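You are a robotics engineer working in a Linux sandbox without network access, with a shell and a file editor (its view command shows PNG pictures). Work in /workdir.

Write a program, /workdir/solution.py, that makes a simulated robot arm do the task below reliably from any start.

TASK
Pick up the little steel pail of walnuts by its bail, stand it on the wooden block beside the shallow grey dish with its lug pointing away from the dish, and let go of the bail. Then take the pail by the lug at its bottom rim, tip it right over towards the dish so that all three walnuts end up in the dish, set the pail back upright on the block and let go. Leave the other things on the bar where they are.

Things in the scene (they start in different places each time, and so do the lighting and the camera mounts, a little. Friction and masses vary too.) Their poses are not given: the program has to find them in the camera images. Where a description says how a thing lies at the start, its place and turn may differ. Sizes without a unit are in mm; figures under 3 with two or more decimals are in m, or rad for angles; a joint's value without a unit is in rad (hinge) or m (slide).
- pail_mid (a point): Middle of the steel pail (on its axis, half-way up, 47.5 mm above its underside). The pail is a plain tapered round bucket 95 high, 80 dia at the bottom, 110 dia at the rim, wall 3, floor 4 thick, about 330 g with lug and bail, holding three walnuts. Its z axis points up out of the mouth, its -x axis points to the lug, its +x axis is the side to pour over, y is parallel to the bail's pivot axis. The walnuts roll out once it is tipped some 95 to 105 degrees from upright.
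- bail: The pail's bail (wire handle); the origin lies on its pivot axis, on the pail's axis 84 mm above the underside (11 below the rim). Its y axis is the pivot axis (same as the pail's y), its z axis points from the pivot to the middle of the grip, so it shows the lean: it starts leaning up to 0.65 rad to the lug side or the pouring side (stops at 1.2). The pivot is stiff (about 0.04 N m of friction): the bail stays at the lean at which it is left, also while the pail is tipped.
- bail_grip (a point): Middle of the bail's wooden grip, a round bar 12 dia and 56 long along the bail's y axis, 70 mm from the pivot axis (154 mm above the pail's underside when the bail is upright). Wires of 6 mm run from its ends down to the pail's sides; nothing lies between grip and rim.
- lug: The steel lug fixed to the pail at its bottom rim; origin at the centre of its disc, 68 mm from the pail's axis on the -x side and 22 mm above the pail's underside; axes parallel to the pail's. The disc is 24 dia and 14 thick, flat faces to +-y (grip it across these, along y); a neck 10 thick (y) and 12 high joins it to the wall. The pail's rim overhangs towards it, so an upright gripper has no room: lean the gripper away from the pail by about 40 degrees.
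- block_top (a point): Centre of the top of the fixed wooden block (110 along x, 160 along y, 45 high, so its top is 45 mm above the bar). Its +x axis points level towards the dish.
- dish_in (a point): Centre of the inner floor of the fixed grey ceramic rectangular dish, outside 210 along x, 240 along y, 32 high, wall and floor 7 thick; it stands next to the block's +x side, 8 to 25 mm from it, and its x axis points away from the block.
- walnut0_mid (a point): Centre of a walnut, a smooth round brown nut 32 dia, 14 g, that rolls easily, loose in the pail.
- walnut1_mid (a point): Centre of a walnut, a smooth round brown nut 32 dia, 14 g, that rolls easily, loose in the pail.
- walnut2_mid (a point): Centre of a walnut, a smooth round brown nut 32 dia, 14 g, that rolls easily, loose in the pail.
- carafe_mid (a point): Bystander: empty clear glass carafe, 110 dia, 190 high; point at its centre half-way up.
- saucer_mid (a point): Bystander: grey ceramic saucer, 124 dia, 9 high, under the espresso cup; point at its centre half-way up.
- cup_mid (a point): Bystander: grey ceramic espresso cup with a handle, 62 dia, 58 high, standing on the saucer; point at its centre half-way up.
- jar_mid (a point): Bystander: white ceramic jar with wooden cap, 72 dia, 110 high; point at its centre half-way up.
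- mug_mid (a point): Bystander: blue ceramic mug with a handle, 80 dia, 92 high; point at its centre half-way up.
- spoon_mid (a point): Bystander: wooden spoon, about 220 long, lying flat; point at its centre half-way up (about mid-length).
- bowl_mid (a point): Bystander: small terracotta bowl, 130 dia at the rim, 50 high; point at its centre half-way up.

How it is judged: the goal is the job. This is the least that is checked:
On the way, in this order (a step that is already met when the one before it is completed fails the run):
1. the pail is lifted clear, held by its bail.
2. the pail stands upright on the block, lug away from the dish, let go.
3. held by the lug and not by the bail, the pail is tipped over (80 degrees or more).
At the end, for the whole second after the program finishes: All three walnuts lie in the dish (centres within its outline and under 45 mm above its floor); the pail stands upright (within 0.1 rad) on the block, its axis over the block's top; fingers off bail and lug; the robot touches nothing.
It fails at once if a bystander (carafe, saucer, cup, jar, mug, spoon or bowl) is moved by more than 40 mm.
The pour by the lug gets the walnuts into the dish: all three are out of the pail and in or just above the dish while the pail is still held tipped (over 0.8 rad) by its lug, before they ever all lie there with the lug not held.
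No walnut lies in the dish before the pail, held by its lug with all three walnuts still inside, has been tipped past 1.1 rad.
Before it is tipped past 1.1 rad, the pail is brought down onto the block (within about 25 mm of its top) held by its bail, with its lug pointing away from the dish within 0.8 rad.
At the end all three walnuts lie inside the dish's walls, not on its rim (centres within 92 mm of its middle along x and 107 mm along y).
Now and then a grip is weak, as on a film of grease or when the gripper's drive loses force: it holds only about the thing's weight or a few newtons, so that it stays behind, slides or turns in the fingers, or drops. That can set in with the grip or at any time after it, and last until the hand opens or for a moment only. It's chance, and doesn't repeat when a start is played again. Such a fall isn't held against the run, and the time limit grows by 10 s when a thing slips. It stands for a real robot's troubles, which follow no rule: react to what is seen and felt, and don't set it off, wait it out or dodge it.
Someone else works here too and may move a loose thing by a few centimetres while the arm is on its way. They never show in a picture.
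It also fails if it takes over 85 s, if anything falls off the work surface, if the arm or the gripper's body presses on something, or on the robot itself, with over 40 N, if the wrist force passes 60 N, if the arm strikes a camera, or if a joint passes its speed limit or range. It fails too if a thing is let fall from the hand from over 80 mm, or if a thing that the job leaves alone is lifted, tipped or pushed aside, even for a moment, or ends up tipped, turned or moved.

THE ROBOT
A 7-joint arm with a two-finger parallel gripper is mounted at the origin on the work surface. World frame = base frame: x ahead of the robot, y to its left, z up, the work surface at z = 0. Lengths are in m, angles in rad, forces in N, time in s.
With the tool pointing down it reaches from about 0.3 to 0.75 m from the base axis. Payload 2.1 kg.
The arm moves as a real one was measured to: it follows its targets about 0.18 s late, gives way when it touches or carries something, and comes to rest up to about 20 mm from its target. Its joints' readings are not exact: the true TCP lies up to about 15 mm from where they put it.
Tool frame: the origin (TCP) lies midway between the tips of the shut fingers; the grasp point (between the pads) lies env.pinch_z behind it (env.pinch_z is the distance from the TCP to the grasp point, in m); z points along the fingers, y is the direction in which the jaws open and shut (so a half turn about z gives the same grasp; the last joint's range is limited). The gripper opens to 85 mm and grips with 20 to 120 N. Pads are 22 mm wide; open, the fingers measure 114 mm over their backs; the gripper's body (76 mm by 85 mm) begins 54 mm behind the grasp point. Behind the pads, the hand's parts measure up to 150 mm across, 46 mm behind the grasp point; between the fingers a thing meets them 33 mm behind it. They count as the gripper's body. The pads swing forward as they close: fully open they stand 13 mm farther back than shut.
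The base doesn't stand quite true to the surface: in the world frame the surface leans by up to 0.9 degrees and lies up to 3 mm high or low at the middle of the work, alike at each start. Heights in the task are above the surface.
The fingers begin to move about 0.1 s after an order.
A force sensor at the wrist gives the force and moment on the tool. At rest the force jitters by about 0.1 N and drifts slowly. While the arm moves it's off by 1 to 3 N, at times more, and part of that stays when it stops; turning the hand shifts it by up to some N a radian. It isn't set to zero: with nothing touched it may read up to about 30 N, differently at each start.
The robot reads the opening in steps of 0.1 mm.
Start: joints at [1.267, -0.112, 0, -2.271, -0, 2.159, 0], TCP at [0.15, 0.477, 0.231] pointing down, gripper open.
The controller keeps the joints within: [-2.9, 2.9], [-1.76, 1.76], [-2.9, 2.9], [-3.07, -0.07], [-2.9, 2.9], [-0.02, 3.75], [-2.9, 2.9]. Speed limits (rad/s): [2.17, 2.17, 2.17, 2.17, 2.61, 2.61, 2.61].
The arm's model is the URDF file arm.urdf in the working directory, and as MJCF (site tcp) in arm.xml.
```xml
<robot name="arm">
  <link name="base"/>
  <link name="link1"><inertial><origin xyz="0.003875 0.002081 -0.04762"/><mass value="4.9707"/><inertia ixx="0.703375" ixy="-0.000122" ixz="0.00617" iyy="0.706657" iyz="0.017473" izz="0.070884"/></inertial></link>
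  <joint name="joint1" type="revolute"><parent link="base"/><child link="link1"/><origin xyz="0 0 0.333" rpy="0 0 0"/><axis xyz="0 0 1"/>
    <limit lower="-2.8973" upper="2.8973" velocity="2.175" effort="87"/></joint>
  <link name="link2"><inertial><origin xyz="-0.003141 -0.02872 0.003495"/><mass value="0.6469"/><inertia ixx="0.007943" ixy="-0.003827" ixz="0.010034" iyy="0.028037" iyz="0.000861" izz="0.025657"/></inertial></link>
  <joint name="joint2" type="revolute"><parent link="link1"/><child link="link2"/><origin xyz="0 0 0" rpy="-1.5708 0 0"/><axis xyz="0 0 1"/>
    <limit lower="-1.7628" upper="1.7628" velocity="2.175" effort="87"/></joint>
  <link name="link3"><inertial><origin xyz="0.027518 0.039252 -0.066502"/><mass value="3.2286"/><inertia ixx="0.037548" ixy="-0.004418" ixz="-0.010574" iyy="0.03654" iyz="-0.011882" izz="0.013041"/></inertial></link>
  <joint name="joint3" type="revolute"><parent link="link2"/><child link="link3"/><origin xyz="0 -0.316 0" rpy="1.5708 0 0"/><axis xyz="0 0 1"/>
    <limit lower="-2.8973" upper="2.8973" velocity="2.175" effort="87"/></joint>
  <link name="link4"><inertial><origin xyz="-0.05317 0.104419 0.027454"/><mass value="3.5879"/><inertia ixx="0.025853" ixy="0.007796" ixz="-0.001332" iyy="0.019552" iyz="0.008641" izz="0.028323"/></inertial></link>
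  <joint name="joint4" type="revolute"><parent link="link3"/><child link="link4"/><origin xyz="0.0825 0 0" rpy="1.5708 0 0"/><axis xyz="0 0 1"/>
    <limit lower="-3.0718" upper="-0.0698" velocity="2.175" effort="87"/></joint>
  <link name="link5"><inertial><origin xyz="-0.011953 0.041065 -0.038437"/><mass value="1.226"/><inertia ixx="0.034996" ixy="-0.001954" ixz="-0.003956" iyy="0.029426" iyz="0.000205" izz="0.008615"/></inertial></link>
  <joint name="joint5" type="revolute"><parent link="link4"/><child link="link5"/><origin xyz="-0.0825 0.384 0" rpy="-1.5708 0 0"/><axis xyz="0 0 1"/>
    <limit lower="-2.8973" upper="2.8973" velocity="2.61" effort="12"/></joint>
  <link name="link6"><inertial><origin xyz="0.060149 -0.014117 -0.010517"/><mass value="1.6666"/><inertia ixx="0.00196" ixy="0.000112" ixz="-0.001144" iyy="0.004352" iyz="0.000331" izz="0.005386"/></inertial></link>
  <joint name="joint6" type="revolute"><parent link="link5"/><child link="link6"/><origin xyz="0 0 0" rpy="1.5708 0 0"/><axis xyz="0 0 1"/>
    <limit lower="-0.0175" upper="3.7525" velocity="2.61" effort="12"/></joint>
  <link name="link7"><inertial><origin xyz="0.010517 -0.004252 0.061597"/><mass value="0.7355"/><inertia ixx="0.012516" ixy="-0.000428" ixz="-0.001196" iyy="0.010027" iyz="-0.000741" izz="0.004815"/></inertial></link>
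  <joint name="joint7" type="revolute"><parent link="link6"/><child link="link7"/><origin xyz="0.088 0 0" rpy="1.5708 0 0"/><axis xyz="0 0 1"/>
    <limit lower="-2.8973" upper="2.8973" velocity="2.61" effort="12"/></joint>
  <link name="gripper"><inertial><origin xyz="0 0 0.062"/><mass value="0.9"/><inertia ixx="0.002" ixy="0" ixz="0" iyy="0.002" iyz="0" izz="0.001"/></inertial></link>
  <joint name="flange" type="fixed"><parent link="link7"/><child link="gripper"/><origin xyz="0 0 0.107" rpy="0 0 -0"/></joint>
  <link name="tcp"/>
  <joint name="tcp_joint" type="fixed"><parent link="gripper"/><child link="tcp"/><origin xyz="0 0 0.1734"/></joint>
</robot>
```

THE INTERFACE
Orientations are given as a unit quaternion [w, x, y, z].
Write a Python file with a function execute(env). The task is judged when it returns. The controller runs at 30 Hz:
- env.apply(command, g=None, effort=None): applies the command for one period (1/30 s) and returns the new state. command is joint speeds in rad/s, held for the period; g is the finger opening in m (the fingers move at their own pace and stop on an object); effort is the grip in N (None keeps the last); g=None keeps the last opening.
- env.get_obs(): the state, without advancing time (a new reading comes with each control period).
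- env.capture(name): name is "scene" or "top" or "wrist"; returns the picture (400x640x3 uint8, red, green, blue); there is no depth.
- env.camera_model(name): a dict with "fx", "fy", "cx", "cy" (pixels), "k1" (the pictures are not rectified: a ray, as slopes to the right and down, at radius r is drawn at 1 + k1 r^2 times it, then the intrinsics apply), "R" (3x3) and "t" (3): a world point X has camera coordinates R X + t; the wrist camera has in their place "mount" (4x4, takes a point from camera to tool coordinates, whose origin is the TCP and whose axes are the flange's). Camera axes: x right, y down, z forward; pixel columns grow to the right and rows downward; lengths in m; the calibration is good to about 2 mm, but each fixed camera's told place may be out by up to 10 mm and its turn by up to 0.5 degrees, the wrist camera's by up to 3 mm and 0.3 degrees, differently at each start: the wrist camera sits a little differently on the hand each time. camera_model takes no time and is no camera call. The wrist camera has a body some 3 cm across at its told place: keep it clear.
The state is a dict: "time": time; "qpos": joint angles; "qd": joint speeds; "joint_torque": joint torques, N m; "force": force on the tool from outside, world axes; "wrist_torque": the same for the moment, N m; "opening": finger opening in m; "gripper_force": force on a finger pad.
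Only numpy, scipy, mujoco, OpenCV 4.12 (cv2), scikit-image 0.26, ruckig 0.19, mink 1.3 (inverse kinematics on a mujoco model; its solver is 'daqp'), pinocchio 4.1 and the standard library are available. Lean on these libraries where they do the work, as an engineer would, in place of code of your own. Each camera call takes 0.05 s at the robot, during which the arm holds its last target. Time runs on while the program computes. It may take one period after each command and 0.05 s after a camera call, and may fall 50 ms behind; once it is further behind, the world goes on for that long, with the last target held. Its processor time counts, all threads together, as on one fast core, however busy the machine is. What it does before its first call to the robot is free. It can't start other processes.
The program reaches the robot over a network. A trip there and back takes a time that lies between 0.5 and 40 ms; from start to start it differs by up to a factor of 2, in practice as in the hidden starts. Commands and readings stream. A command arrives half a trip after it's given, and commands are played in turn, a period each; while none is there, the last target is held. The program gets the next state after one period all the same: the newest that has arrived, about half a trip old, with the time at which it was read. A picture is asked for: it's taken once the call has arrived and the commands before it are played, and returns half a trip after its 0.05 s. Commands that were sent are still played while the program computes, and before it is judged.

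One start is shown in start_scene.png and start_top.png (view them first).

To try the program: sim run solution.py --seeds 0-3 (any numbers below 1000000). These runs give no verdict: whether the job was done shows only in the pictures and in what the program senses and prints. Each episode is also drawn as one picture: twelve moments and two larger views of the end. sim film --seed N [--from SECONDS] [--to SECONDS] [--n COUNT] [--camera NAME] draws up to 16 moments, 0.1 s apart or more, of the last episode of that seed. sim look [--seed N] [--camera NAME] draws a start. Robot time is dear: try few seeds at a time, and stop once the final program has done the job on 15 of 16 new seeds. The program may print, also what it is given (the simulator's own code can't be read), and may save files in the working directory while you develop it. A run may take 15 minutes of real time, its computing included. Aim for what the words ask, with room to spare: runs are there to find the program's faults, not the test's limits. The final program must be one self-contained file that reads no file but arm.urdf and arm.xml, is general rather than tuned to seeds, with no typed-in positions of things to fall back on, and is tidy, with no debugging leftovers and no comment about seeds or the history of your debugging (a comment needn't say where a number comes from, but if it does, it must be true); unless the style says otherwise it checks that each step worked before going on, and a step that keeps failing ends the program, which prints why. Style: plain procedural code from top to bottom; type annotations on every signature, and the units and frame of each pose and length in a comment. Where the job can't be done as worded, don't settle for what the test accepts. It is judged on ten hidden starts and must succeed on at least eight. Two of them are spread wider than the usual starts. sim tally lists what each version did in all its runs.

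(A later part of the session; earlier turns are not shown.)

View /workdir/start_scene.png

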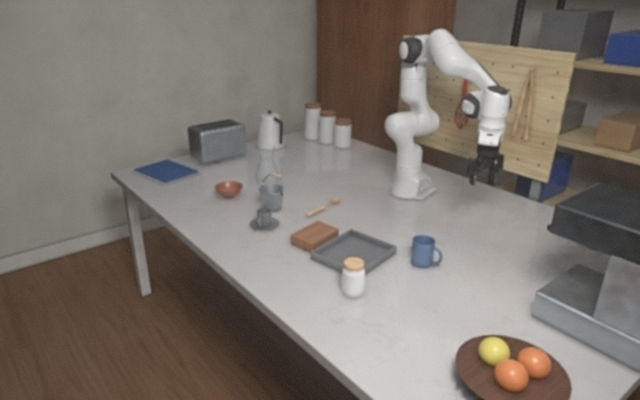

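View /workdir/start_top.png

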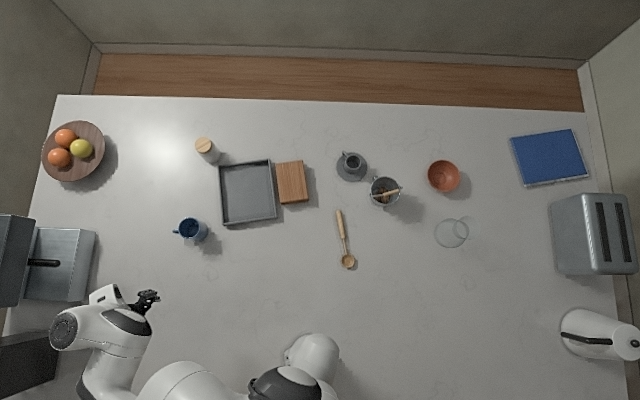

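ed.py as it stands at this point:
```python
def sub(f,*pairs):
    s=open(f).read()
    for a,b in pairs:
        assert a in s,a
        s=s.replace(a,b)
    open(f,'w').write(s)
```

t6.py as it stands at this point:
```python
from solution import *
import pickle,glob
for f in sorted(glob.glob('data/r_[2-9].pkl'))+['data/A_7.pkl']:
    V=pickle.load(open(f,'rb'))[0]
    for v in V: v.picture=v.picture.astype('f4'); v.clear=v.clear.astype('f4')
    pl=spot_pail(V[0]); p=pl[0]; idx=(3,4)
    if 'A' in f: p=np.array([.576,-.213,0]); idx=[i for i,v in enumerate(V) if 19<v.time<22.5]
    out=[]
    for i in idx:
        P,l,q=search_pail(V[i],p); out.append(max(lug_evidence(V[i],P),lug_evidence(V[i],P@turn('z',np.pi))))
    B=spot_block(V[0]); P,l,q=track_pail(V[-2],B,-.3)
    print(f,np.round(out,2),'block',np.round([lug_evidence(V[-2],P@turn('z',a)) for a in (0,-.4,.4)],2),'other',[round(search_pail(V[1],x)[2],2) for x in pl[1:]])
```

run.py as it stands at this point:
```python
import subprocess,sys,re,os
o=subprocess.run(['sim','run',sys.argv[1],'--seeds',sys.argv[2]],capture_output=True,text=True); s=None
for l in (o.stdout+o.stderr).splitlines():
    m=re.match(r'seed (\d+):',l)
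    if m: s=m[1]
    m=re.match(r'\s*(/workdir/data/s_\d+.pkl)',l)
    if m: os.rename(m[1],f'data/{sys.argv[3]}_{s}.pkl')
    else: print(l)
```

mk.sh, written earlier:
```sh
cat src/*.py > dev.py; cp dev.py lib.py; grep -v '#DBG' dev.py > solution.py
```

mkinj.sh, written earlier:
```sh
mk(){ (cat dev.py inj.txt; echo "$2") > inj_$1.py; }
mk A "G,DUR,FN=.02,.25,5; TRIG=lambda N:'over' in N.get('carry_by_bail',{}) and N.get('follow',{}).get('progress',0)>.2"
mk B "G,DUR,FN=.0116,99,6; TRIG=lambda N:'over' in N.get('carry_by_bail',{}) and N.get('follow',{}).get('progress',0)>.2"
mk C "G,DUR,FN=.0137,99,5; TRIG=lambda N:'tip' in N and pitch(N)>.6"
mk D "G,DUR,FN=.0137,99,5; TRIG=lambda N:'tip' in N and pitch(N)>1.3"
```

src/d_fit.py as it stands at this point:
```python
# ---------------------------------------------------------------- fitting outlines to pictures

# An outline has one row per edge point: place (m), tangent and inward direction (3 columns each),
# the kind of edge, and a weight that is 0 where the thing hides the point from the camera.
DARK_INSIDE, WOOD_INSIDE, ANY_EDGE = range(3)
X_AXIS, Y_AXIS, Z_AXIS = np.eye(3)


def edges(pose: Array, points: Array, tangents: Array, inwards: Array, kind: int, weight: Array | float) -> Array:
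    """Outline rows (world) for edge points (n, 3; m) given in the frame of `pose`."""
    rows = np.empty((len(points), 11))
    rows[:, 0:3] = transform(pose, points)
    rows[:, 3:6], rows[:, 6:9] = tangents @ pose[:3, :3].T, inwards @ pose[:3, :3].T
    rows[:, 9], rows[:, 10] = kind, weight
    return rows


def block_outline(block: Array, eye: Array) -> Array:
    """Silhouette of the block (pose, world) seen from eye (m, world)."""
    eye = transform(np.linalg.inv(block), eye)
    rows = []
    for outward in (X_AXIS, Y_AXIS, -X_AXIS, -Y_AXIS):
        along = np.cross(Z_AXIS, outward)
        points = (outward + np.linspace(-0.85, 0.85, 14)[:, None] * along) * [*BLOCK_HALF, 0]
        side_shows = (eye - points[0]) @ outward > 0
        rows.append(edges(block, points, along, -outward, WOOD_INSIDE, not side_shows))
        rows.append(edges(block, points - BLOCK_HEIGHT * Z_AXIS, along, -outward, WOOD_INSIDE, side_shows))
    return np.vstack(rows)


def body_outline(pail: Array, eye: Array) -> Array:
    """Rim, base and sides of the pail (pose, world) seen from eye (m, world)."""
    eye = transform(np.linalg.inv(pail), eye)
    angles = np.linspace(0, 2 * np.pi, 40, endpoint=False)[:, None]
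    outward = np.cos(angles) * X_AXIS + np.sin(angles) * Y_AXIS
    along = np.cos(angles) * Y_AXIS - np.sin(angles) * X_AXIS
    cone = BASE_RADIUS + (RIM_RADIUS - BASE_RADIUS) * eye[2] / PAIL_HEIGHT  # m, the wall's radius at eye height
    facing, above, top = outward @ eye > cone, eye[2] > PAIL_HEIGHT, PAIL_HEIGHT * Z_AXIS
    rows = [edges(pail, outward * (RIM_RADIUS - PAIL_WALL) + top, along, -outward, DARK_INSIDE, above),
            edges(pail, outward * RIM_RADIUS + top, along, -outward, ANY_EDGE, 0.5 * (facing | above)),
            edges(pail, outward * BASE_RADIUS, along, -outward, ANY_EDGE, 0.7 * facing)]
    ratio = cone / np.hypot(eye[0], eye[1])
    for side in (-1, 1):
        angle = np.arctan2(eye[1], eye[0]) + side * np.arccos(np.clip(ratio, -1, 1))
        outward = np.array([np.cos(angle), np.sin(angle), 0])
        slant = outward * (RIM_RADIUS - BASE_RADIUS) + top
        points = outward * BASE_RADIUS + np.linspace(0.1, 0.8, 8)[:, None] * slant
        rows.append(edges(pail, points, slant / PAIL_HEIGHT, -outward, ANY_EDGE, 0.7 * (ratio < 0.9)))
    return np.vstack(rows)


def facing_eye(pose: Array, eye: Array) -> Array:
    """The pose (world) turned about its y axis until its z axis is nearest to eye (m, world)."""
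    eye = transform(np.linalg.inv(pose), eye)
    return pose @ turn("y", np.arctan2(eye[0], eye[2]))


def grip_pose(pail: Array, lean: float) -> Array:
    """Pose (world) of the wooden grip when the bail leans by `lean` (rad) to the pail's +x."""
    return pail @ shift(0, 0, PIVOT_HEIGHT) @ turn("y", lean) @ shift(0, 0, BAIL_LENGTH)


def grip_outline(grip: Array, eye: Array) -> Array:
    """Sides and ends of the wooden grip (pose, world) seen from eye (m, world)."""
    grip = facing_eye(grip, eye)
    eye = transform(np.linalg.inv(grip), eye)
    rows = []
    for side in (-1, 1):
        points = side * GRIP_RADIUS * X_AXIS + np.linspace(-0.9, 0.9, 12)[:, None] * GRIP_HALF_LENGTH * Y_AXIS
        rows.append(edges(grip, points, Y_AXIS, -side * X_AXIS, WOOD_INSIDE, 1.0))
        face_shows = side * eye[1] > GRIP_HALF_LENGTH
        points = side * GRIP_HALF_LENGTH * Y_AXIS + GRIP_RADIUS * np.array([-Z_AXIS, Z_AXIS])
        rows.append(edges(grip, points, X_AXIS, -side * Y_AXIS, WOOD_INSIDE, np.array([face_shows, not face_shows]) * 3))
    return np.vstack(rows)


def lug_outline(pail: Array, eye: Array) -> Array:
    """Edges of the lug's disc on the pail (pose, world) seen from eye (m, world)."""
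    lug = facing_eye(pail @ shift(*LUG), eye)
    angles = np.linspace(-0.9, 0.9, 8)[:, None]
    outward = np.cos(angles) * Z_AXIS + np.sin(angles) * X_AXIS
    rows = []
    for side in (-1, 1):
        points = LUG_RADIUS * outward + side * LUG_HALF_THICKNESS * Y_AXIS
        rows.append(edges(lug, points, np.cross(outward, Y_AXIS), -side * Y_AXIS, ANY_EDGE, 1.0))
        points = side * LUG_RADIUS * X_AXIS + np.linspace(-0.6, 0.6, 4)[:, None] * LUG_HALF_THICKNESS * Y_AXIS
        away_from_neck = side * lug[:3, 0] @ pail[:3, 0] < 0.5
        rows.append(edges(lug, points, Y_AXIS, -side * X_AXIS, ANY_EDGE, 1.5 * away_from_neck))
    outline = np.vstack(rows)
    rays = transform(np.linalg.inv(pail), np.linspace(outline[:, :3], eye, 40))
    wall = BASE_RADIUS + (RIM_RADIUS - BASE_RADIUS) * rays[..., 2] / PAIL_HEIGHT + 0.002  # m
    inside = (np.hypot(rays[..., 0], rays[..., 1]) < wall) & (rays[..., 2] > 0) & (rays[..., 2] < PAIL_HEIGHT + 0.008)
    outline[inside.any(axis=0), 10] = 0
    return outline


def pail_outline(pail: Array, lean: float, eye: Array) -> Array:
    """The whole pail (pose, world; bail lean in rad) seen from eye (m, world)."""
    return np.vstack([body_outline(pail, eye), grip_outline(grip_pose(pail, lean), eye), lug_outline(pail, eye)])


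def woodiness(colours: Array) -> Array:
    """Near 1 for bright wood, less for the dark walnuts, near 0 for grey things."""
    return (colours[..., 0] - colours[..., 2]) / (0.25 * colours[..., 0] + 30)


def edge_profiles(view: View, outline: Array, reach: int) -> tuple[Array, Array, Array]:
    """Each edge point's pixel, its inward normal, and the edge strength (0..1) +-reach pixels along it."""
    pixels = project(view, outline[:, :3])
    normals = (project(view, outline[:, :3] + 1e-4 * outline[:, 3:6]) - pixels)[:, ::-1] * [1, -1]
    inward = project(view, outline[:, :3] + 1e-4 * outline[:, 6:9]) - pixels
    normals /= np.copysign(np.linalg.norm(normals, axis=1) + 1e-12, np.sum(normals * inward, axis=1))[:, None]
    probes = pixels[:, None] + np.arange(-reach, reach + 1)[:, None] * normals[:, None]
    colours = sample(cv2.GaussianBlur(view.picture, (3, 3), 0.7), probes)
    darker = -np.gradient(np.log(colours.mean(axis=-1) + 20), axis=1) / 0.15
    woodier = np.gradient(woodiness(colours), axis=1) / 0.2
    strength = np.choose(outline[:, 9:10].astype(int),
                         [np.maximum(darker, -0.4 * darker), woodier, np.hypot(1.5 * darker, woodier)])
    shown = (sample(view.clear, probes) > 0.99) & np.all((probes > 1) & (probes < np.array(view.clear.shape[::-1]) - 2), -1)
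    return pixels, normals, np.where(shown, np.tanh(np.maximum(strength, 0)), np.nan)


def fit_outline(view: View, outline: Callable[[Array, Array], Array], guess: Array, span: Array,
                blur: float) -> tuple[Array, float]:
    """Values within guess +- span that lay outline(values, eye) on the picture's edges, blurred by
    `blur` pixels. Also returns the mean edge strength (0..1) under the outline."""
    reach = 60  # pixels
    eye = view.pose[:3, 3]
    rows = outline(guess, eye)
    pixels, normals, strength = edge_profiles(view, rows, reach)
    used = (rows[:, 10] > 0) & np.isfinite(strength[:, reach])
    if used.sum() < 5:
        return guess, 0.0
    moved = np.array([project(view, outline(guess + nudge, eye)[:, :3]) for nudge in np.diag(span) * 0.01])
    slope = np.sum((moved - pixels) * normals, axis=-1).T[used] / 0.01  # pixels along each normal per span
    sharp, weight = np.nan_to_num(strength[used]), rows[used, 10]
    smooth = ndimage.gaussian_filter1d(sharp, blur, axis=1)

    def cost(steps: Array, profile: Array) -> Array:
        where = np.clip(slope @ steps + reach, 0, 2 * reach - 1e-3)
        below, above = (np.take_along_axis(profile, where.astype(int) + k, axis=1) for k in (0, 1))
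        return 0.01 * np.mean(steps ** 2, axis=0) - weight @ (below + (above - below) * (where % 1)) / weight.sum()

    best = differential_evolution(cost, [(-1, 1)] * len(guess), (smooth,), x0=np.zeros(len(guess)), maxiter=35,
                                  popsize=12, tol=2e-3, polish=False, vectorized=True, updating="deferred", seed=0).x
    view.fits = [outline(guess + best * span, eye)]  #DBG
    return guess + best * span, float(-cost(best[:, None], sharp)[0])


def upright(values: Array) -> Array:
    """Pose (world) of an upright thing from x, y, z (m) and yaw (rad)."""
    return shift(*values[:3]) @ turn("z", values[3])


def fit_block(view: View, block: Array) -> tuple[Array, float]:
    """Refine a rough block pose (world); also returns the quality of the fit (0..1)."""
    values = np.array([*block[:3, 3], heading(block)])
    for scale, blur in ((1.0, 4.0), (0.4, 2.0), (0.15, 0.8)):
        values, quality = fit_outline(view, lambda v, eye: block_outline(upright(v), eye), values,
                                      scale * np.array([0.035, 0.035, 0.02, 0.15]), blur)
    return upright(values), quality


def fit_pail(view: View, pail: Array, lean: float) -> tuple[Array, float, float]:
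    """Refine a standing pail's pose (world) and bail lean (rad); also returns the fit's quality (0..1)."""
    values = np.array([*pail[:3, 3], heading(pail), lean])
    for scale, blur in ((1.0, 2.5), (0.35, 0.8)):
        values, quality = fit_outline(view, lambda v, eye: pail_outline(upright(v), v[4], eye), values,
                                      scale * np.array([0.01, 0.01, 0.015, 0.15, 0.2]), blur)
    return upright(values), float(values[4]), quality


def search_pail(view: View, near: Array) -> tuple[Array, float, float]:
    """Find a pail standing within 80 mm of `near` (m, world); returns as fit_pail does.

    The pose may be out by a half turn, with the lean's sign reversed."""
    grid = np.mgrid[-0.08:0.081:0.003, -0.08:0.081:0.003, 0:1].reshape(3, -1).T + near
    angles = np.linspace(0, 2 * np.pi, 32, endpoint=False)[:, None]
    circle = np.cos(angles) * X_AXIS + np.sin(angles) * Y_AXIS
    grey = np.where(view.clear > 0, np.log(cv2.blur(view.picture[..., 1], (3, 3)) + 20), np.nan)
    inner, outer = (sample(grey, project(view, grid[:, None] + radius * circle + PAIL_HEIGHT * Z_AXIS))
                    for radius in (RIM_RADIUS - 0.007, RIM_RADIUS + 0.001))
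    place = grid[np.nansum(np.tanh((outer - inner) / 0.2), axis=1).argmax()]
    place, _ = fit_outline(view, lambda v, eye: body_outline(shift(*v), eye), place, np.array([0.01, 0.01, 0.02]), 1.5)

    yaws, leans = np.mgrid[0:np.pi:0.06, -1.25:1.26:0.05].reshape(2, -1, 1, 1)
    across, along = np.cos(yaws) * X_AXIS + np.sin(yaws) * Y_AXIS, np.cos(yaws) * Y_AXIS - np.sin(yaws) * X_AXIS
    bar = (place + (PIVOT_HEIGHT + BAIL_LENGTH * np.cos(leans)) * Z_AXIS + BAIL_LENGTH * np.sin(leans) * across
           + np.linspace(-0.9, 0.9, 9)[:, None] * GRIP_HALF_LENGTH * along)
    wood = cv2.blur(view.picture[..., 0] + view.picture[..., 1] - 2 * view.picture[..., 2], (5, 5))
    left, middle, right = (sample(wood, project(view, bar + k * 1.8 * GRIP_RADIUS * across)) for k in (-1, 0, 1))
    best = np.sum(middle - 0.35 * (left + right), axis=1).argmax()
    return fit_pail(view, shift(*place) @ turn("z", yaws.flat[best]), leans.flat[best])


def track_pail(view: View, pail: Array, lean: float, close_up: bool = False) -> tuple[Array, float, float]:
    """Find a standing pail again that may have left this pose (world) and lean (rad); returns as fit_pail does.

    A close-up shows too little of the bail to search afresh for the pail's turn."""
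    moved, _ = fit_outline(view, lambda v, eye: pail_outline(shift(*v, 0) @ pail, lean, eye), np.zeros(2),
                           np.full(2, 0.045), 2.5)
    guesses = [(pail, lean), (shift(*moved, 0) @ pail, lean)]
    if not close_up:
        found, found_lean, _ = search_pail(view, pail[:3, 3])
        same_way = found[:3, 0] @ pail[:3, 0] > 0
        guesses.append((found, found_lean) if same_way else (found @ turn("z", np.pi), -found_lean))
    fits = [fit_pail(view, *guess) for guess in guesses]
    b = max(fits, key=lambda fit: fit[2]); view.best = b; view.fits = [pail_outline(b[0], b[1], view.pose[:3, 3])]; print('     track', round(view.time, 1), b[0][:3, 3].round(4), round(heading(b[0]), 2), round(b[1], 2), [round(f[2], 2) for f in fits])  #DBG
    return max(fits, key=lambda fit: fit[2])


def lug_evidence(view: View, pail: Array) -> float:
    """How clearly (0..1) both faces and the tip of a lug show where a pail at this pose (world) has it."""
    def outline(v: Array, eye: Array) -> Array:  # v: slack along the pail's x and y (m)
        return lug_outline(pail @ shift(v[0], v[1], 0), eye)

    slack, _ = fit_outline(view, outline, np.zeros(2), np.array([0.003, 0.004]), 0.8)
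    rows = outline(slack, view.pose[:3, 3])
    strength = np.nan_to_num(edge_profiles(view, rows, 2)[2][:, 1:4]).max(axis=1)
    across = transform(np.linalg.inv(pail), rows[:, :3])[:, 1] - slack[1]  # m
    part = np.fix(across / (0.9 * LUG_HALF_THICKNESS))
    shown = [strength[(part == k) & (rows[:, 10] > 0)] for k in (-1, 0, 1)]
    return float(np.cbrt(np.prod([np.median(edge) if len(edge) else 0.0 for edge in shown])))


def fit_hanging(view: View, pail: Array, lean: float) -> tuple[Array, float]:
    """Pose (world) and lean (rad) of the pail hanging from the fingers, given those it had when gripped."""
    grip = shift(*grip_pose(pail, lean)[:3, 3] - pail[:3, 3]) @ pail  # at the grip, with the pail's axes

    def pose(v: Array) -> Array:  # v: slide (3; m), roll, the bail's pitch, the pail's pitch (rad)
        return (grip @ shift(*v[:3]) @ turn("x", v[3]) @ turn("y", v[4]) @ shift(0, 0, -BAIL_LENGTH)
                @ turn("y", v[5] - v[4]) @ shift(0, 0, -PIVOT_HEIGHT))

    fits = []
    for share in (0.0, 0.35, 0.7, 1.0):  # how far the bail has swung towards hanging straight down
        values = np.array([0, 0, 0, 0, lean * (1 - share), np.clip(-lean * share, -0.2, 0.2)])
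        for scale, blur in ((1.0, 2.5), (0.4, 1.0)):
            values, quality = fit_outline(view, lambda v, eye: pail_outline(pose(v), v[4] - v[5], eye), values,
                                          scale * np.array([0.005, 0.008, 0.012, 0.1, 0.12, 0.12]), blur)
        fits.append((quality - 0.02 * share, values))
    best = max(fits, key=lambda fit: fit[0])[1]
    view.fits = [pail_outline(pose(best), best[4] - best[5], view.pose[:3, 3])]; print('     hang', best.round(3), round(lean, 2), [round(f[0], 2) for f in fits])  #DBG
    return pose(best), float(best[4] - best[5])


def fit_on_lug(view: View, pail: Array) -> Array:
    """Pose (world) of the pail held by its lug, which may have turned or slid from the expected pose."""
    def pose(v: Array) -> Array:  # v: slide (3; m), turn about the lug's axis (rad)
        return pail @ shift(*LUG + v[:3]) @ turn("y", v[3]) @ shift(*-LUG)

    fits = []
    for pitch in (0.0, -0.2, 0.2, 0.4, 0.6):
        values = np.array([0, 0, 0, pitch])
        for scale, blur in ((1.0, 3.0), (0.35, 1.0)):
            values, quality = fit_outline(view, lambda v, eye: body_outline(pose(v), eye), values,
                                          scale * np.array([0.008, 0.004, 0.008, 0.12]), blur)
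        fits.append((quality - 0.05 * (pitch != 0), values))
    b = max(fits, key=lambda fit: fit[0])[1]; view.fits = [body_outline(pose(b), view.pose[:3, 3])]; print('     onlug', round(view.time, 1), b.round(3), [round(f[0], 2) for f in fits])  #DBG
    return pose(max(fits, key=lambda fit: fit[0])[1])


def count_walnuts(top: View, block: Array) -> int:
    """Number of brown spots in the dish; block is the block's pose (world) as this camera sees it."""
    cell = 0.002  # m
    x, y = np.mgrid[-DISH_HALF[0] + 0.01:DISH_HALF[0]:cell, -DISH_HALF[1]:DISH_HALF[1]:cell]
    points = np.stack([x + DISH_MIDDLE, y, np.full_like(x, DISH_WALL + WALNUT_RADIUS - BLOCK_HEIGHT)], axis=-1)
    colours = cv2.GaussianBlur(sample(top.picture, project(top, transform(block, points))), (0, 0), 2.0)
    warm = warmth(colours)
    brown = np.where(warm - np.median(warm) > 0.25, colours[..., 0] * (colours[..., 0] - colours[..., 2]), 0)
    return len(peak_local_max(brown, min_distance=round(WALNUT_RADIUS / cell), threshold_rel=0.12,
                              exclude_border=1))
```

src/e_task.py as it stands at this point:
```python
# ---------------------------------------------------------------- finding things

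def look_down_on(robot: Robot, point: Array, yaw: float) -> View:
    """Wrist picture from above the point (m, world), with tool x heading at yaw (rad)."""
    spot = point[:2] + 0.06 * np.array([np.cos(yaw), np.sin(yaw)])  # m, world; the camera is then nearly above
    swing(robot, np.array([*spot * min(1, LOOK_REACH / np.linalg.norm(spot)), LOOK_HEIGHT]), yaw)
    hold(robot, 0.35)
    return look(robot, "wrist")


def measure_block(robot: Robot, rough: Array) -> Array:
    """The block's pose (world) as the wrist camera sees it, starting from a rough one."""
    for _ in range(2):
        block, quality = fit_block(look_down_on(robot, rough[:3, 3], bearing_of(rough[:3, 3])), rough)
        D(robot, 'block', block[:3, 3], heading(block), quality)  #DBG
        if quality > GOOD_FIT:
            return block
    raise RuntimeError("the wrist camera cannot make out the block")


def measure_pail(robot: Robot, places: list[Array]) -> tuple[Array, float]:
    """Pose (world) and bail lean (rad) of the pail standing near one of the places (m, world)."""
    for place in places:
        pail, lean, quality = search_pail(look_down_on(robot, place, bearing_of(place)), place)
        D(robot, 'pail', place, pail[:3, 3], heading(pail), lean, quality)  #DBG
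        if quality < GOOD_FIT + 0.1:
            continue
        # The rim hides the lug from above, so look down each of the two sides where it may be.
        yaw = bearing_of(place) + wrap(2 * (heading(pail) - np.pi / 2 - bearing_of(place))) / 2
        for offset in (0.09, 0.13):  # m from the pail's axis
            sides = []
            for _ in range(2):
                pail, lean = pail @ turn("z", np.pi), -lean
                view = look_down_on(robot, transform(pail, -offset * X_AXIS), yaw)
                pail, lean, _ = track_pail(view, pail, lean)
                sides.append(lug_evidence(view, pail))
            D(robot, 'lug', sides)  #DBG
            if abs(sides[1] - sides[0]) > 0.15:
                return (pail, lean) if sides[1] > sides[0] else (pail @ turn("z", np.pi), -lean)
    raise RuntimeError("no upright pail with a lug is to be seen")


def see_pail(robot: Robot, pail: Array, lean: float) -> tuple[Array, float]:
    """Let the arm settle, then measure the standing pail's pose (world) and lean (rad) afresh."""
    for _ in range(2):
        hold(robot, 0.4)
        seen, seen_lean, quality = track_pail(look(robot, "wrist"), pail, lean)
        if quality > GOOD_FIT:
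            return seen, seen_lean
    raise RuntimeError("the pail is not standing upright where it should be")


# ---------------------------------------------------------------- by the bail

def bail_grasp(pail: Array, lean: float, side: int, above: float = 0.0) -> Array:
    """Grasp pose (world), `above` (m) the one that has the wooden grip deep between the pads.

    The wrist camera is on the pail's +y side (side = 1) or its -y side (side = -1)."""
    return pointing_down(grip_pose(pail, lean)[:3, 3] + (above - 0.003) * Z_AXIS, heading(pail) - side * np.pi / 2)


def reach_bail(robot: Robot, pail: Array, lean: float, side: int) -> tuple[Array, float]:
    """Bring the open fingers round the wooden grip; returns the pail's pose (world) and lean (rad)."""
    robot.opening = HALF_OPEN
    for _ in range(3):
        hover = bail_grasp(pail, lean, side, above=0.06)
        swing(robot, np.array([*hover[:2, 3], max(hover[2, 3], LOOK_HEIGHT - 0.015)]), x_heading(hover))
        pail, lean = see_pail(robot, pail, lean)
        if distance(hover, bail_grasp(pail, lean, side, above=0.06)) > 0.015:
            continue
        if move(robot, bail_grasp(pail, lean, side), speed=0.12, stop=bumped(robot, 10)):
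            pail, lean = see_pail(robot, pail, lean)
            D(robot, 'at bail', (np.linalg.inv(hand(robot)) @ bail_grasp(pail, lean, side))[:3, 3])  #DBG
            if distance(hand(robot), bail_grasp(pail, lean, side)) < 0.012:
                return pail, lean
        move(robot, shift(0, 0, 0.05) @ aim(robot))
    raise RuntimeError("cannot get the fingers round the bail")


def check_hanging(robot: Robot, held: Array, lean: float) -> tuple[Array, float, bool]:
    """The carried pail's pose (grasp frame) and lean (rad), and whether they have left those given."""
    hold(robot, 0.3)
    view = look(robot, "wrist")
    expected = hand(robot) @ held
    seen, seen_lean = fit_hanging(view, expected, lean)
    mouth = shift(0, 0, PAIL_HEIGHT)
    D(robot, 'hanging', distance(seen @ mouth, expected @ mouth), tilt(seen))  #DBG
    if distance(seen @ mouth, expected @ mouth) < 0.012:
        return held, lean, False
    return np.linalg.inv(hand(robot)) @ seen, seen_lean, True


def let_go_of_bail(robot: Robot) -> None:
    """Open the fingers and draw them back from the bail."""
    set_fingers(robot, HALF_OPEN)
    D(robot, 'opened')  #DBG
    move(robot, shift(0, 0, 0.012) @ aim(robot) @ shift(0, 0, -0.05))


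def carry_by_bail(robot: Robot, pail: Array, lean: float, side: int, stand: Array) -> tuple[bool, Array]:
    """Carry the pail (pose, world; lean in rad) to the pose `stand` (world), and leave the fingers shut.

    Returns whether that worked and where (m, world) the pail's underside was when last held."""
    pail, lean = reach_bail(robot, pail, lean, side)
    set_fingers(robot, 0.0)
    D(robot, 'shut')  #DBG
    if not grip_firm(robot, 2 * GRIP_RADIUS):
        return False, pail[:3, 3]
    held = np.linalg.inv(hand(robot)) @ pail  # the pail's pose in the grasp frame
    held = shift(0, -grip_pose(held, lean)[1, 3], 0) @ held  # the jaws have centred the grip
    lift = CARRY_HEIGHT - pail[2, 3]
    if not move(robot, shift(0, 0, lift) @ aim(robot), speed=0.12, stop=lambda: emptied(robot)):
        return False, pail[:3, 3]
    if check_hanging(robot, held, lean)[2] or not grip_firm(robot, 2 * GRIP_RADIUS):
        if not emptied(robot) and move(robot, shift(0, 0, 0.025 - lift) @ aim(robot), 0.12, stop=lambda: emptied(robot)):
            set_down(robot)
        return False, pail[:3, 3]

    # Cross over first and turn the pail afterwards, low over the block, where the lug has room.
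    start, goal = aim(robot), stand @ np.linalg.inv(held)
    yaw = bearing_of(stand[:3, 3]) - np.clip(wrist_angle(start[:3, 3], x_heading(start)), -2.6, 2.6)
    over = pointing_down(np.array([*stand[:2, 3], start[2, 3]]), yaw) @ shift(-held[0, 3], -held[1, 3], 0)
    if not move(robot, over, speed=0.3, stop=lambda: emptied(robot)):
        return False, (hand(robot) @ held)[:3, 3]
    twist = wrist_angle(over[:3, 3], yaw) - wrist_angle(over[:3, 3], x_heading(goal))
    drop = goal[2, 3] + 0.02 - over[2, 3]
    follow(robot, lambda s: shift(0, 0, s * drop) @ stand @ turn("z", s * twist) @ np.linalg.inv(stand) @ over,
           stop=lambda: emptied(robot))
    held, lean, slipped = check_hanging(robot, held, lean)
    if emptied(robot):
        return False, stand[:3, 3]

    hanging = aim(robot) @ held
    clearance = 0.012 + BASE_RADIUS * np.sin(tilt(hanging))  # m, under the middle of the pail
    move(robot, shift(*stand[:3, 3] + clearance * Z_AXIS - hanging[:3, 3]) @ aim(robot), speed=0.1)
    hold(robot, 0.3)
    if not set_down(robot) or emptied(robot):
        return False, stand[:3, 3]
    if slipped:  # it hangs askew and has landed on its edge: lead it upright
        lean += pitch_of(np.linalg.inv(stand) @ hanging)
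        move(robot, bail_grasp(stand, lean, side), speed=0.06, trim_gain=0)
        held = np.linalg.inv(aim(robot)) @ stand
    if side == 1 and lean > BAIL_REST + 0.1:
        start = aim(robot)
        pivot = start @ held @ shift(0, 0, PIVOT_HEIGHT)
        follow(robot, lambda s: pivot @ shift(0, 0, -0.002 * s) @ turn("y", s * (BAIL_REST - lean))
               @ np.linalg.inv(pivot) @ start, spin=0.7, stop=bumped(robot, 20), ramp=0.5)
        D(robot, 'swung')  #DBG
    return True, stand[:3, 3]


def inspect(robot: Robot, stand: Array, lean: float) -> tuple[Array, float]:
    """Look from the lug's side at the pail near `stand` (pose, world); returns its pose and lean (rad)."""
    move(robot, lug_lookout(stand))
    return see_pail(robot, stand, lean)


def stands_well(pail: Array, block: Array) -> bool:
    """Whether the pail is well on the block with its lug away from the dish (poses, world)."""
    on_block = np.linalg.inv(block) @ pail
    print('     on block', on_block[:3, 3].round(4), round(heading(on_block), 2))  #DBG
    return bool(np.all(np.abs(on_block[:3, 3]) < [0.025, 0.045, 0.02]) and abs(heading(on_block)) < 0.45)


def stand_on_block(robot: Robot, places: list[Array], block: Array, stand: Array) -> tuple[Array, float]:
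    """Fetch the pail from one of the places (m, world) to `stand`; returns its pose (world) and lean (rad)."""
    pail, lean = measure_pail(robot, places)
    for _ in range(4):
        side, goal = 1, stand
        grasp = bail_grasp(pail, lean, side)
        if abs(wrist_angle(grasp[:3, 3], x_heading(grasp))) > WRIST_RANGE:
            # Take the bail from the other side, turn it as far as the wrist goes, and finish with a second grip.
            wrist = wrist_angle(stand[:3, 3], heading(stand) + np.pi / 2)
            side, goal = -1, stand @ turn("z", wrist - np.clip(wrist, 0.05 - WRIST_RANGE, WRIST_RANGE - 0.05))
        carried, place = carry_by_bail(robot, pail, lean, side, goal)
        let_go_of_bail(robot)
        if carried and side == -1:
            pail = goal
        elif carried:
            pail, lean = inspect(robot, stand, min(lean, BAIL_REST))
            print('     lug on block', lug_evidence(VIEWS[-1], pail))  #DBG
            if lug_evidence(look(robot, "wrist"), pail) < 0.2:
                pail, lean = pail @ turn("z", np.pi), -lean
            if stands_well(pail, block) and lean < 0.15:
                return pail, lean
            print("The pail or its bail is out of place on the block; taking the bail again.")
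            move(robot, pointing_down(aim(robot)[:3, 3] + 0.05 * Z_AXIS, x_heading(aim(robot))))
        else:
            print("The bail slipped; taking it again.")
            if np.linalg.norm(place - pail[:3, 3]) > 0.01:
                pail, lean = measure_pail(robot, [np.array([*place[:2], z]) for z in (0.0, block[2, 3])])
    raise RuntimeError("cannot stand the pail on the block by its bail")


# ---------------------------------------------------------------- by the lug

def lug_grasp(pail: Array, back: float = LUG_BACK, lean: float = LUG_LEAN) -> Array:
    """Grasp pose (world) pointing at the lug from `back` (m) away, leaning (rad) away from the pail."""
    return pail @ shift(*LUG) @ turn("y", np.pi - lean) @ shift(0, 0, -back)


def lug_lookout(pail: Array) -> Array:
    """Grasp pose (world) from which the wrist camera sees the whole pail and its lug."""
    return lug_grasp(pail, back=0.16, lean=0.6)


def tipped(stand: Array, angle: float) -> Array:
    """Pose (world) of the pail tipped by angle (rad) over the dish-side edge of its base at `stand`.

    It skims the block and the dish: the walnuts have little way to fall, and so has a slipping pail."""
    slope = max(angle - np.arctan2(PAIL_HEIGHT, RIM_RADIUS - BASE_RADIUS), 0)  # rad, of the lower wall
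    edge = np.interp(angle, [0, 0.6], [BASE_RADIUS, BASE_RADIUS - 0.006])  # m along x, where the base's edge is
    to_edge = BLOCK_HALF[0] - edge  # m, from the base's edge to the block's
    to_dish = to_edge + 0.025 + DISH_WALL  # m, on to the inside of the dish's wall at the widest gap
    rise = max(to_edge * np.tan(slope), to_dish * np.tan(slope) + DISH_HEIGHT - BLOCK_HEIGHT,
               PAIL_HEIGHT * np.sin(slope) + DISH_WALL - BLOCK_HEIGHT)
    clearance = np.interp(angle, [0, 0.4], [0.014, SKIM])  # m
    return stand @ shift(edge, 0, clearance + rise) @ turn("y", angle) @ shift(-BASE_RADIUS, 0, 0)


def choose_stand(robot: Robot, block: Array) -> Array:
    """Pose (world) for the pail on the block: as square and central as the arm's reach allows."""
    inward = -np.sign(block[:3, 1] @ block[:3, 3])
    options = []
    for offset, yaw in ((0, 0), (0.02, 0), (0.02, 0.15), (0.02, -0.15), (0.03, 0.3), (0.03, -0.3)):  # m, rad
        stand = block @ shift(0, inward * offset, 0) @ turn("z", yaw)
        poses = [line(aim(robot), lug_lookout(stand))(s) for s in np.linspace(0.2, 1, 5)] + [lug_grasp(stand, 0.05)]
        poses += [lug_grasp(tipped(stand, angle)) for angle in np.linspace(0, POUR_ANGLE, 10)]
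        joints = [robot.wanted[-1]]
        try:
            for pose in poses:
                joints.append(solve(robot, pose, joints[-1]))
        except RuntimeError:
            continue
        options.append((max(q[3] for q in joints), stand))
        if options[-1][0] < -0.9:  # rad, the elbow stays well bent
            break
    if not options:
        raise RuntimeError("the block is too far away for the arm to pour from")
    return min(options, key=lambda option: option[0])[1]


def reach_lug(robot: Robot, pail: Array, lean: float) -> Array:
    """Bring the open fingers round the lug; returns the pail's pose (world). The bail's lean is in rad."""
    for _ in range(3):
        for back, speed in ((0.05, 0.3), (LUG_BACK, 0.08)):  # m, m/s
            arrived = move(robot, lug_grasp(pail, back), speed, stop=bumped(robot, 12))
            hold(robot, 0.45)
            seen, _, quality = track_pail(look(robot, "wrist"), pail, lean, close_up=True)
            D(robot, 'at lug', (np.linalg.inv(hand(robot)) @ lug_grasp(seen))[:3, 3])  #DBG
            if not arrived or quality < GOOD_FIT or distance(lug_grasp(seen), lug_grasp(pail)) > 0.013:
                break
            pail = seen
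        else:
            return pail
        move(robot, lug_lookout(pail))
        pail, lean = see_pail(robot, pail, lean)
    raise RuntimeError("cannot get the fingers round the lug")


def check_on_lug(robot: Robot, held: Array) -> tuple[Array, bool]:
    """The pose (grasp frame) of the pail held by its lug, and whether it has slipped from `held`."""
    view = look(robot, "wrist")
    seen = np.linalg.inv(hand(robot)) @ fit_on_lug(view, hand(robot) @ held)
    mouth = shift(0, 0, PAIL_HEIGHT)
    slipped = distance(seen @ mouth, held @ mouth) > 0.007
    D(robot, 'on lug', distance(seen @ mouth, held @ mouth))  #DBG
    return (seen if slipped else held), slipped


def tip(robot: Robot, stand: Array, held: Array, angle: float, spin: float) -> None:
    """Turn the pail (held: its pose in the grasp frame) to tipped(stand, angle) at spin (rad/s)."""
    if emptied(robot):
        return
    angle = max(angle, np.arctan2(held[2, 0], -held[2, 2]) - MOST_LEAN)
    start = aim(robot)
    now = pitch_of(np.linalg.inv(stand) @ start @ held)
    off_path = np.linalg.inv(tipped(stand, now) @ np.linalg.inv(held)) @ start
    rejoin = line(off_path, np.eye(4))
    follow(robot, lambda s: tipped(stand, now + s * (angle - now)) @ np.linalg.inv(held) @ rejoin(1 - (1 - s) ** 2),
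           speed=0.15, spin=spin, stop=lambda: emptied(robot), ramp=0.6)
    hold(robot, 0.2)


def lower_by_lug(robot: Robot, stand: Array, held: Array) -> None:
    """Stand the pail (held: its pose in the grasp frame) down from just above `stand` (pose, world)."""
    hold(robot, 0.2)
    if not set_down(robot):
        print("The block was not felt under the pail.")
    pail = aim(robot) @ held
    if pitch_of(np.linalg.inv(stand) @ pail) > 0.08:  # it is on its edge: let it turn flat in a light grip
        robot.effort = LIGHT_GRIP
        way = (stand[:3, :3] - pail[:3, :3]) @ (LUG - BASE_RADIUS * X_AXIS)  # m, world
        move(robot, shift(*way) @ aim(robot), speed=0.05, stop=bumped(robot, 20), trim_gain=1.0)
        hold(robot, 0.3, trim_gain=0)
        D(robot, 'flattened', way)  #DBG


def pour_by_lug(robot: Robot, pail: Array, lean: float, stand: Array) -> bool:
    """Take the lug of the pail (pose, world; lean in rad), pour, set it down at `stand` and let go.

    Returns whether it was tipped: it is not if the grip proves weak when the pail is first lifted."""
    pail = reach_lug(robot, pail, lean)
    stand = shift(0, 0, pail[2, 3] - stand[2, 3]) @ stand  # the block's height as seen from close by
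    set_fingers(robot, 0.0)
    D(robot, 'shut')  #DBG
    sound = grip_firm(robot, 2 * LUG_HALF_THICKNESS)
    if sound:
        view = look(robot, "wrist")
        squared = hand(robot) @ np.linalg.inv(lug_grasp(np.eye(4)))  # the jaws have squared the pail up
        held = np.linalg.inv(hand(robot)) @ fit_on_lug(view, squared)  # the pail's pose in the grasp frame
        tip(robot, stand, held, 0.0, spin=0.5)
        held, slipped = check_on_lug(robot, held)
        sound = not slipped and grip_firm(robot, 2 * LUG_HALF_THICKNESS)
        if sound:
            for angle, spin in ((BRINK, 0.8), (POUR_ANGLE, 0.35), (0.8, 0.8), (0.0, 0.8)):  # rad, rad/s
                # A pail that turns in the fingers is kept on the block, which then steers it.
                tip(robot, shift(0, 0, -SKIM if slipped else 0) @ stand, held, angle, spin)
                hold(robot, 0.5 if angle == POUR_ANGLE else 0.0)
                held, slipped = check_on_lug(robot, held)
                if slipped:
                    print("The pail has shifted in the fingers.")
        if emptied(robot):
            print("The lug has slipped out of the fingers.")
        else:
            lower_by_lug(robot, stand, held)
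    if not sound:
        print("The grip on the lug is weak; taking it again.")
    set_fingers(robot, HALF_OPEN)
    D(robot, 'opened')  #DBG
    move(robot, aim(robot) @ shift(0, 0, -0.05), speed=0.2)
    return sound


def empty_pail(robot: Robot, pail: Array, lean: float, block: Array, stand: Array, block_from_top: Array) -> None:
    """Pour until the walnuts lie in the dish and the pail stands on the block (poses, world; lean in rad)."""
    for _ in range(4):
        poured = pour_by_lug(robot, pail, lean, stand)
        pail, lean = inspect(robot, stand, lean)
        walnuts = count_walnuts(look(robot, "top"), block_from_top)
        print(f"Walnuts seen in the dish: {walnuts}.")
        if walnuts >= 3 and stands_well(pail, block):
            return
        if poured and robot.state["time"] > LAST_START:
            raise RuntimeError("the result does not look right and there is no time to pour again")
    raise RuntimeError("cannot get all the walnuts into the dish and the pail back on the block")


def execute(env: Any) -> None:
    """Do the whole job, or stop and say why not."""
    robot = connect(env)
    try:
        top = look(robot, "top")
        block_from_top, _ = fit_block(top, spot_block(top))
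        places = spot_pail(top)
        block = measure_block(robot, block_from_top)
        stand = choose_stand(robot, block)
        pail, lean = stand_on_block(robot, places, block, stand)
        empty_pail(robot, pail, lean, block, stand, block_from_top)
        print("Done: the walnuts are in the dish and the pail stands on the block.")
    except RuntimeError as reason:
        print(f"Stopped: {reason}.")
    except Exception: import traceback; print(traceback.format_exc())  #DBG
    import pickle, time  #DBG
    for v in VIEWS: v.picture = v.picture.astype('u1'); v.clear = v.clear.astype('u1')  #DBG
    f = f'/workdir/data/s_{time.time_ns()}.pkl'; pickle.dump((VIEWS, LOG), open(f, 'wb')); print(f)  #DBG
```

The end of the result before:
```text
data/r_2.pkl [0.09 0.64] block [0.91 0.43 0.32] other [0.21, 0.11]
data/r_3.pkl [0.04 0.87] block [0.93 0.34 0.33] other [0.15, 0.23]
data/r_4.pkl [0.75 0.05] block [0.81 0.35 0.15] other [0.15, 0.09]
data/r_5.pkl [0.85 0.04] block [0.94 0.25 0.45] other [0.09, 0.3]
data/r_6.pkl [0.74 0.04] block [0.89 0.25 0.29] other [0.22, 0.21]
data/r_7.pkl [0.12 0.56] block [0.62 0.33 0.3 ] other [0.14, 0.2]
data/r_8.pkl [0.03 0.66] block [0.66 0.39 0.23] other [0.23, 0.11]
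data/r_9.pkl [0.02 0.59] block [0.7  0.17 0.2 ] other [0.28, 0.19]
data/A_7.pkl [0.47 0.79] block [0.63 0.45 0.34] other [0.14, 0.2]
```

```bash
cd /workdir; python - <<'E'
from ed import sub
sub('src/d_fit.py',("""    return float(np.cbrt(np.prod(""","""    middle = project(view, transform(pail, LUG + np.linspace(-0.008, 0.008, 9)[None, :, None] * X_AXIS))
    grey = np.clip((0.6 - np.median(woodiness(sample(view.picture, middle)))) / 0.25, 0, 1)
    return float(grey * np.cbrt(np.prod("""),("of a lug show where a pail at this pose (world) has it","of a grey lug show where a pail (pose, world) has them"))
sub('src/e_task.py',("""        for offset in (0.09, 0.13):  # m from the pail's axis
            sides = []
            for _ in range(2):
""","""        sides = np.zeros(2)
        for offset in (0.09, 0.14):  # m from the pail's axis
            for side in range(2):
"""),("sides.append(lug_evidence(view, pail))","sides[side] += lug_evidence(view, pail)"),
("""            if abs(sides[1] - sides[0]) > 0.15:
                return""","""            if sides.max() > 1.5 * sides.min() + 0.15:
                break
        if sides.max() > 0.15:
            return"""),("""pail) < 0.2:""","pail) < 0.15:"))
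E
sh mk.sh; python t6.py; sh mkinj.sh;  (cat dev.py inj.txt; echo "G,DUR,FN=.0138,.9,3; TRIG=lambda N:'tip' in N and pitch(N)>.6") > inj_E.py;  (cat dev.py inj.txt; echo "G,DUR,FN=.0137,99,4; TRIG=lambda N:'tip' in N") > inj_F.py;  F='drawn|track|score|shut|hang|onlug|bail| pail \[|block \[.*F'; python run.py inj_C.py 10 C | grep -vE "$F";python run.py inj_E.py 11 E | grep -vE "$F"; python run.py inj_F.py 12 F | grep -vE "$F"
```

```text
data/r_2.pkl [0.09 0.64] block [0.91 0.   0.  ] other [0.21, 0.11]
data/r_3.pkl [0.04 0.87] block [0.93 0.04 0.03] other [0.15, 0.23]
data/r_4.pkl [0.75 0.05] block [0.81 0.   0.  ] other [0.15, 0.09]
data/r_5.pkl [0.85 0.04] block [0.94 0.   0.  ] other [0.09, 0.3]
data/r_6.pkl [0.74 0.04] block [0.89 0.   0.  ] other [0.22, 0.21]
data/r_7.pkl [0.12 0.56] block [0.62 0.01 0.06] other [0.14, 0.2]
data/r_8.pkl [0.03 0.66] block [0.66 0.04 0.03] other [0.23, 0.11]
data/r_9.pkl [0.02 0.59] block [0.7  0.09 0.  ] other [0.28, 0.19]
data/A_7.pkl [0.47 0.79] block [0.63 0.01 0.06] other [0.14, 0.2]
seed 10: ran (50.7 s, 3.38 s of it while the program computed)
  peaks (forces smoothed over 0.04 s; joint_speed as a share of its limit): {'wrist_N': 15.62, 'joint_speed': 0.56}
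  printed:
    7.28 lug [0.8446 0.0283] | F [6.1 8.3 4. ] o 85.0 0 e [-5.3  2.2  5.5]
    22.16 set down True 5.6626 | F [2.9 9.2 5.5] o 8.9 117 e [0. 0. 0.]
    23.36 swung | F [5.1 9.7 5.1] o 8.9 117 e [ 0.9 -1.3  4.2]
    23.93 opened | F [ 4.5 10.   5.5] o 45.0 0 e [-2.3  0.1  1.7]
         lug on block 0.9080342054367065
         on block [ 0.0027  0.0054 -0.0039] 0.05
    28.44 at lug [-0.0025  0.0122  0.0447] | F [6.5 8.  5.2] o 45.0 0 e [ 9.5 -1.5 -0.5]
    30.17 at lug [ 0.0037  0.0024 -0.0022] | F [6.5 7.9 5.5] o 45.0 0 e [2.4 2.5 1.1]
    32.09 on lug 0.0002 | F [6.8 7.8 0.7] o 12.3 117 e [-3.6 -3.2 -4.2]
    INJECT 33.5083
    34.98 on lug 0.0098 | F [ 3.9  6.3 10. ] o 12.2 117 e [-2.   0.8  0.7]
    The pail has shifted in the fingers.
    38.66 on lug 0.0082 | F [5.3 5.7 3.3] o 12.0 117 e [ 0.2 -1.6 -5.8]
    The pail has shifted in the fingers.
    41.26 on lug 0.0045 | F [5.2 5.5 6.9] o 12.0 117 e [-0.2 -4.9  2.3]
    43.61 on lug 0.0145 | F [6.7 7.7 2.7] o 11.9 117 e [ 4.  -5.2  1.8]
    The pail has shifted in the fingers.
    45.3 set down True 7.2501 | F [5.3 6.4 9.7] o 12.0 117 e [0. 0. 0.]
    46.47 flattened [-0.0005 -0.0043 -0.0154] | F [ 2.3  7.  20.2] o 12.4 117 e [ 1.2  3.8 12.6]
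    INJECT END 46.4667
    46.93 opened | F [ 5.7  6.7 20.3] o 45.0 6 e [14.8  1.8 11.5]
    Walnuts seen in the dish: 3.
         on block [-0.     -0.0044 -0.0076] -0.01
    Done: the walnuts are in the dish and the pail stands on the block.
1 run
seed 11: ran (48.54 s, 3.47 s of it while the program computed)
  peaks (forces smoothed over 0.04 s; joint_speed as a share of its limit): {'wrist_N': 20.05, 'joint_speed': 0.55}
  printed:
    7.61 lug [0.6931 0.0588] | F [-4.7  6.9 -2.6] o 85.0 0 e [-1.6  6.3  4.7]
    22.23 set down True 4.5722 | F [-6.7  5.1 -1.2] o 8.8 117 e [0. 0. 0.]
    23.03 swung | F [-5.9  5.  -2.9] o 8.8 117 e [ 5.1 -4.1  4.1]
    23.6 opened | F [-5.7  4.6 -2.8] o 45.0 0 e [ 3.7 -4.3  2.8]
         lug on block 0.9748242497444153
         on block [-0.0034 -0.0046 -0.0021] -0.02
    28.1 at lug [0.0003 0.0177 0.0547] | F [-4.2  3.1 -2.4] o 45.0 0 e [11.7 -7.1  6.2]
    29.86 at lug [ 0.0023 -0.0011 -0.002 ] | F [-4.   2.7 -2.3] o 45.0 0 e [0.2 2.  1. ]
    31.77 on lug 0.0006 | F [-4.2  2.8 -5.3] o 12.2 117 e [ 1.1 -3.5  1.2]
    INJECT 33.0667
    INJECT END 33.9667
    34.43 on lug 0.0166 | F [-2.1 10.4  3.7] o 12.2 117 e [-0.2  1.8  2.5]
    The pail has shifted in the fingers.
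    37.92 on lug 0.0041 | F [ 0.2 13.   8.1] o 12.1 129 e [-0.5 -1.3 -0.1]
    40.57 on lug 0.0027 | F [-1.8  7.5 17.3] o 12.1 130 e [-2.5 -2.6 -0.9]
    42.77 on lug 0.0059 | F [-5.3  1.1 -0.8] o 12.1 127 e [-1.6  3.2 -8.1]
    44.29 set down True 5.9795 | F [-6.2  2.2  2. ] o 12.1 127 e [0. 0. 0.]
    44.76 opened | F [-4.1  2.3 -2.6] o 45.0 0 e [-1.6 -0.7 -6.1]
    Walnuts seen in the dish: 3.
         on block [-0.0008 -0.0054 -0.0074] -0.03
    Done: the walnuts are in the dish and the pail stands on the block.
1 run
seed 12: ran (54.6 s, 4.34 s of it while the program computed)
  peaks (forces smoothed over 0.04 s; joint_speed as a share of its limit): {'wrist_N': 5.62, 'joint_speed': 0.53}
  printed:
    6.89 lug [0.0222 0.4104] | F [ 3.   7.9 -0.9] o 85.0 0 e [-1.5 -1.8 -0.2]
    18.32 set down True 4.1236 | F [ 1.9  7.5 -1.9] o 8.7 118 e [0. 0. 0.]
    18.88 opened | F [ 2.9  7.8 -1.3] o 45.0 0 e [2.4 0.9 1. ]
         lug on block 0.8624180555343628
         on block [-0.0036 -0.0024 -0.0025] -0.02
    23.45 at lug [0.0017 0.0125 0.0383] | F [ 5.   6.9 -0.6] o 45.0 0 e [11.5  1.4 -0.3]
    25.18 at lug [ 0.0005 -0.0022 -0.0013] | F [ 4.8  6.8 -0.8] o 45.0 0 e [-1.   1.5 -0.2]
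    INJECT 25.9667
    27.1 on lug 0.0158 | F [ 5.3  7.5 -2.7] o 11.9 117 e [4.8 0.5 2.3]
    28.27 set down True 5.0424 | F [5.4 8.3 2.8] o 11.9 117 e [0. 0. 0.]
    The grip on the lug is weak; taking it again.
    INJECT END 28.275
    28.74 opened | F [ 5.1  7.1 -0.7] o 45.0 0 e [-0.7 -3.4 -5.1]
    Walnuts seen in the dish: 0.
    32.61 at lug [-0.0014  0.0099  0.0363] | F [ 5.1  6.9 -0.6] o 45.0 0 e [10.6  1.7 -1.7]
    34.28 at lug [ 0.0005 -0.0031 -0.0019] | F [ 5.4  7.1 -0.5] o 45.0 0 e [-1.7  1.8 -0.6]
    36.22 on lug 0.0003 | F [ 5.1  6.9 -5.2] o 12.0 117 e [-3.5 -1.9 -5.8]
    39.34 on lug 0.0004 | F [ 4.8  6.3 -3.9] o 12.0 117 e [-0.4  0.5 -3.4]
    43.34 on lug 0.0024 | F [ 4.6  5.5 -5.9] o 11.9 124 e [0.8 1.2 0.1]
    46.08 on lug 0.0027 | F [ 4.9  6.6 -5.4] o 11.9 124 e [ 3.9 -0.7  3.7]
    48.65 on lug 0.0032 | F [ 5.3  7.  -4.5] o 11.9 124 e [ 6.3 -3.5  1.2]
    50.32 set down True 4.3248 | F [ 4.2  6.1 -0. ] o 11.9 124 e [0. 0. 0.]
    50.78 opened | F [ 4.9  6.9 -0.6] o 45.0 0 e [-0.   1.3  0.1]
    Walnuts seen in the dish: 3.
         on block [-0.0002 -0.0037 -0.0031] -0.02
    Done: the walnuts are in the dish and the pail stands on the block.
1 run
```

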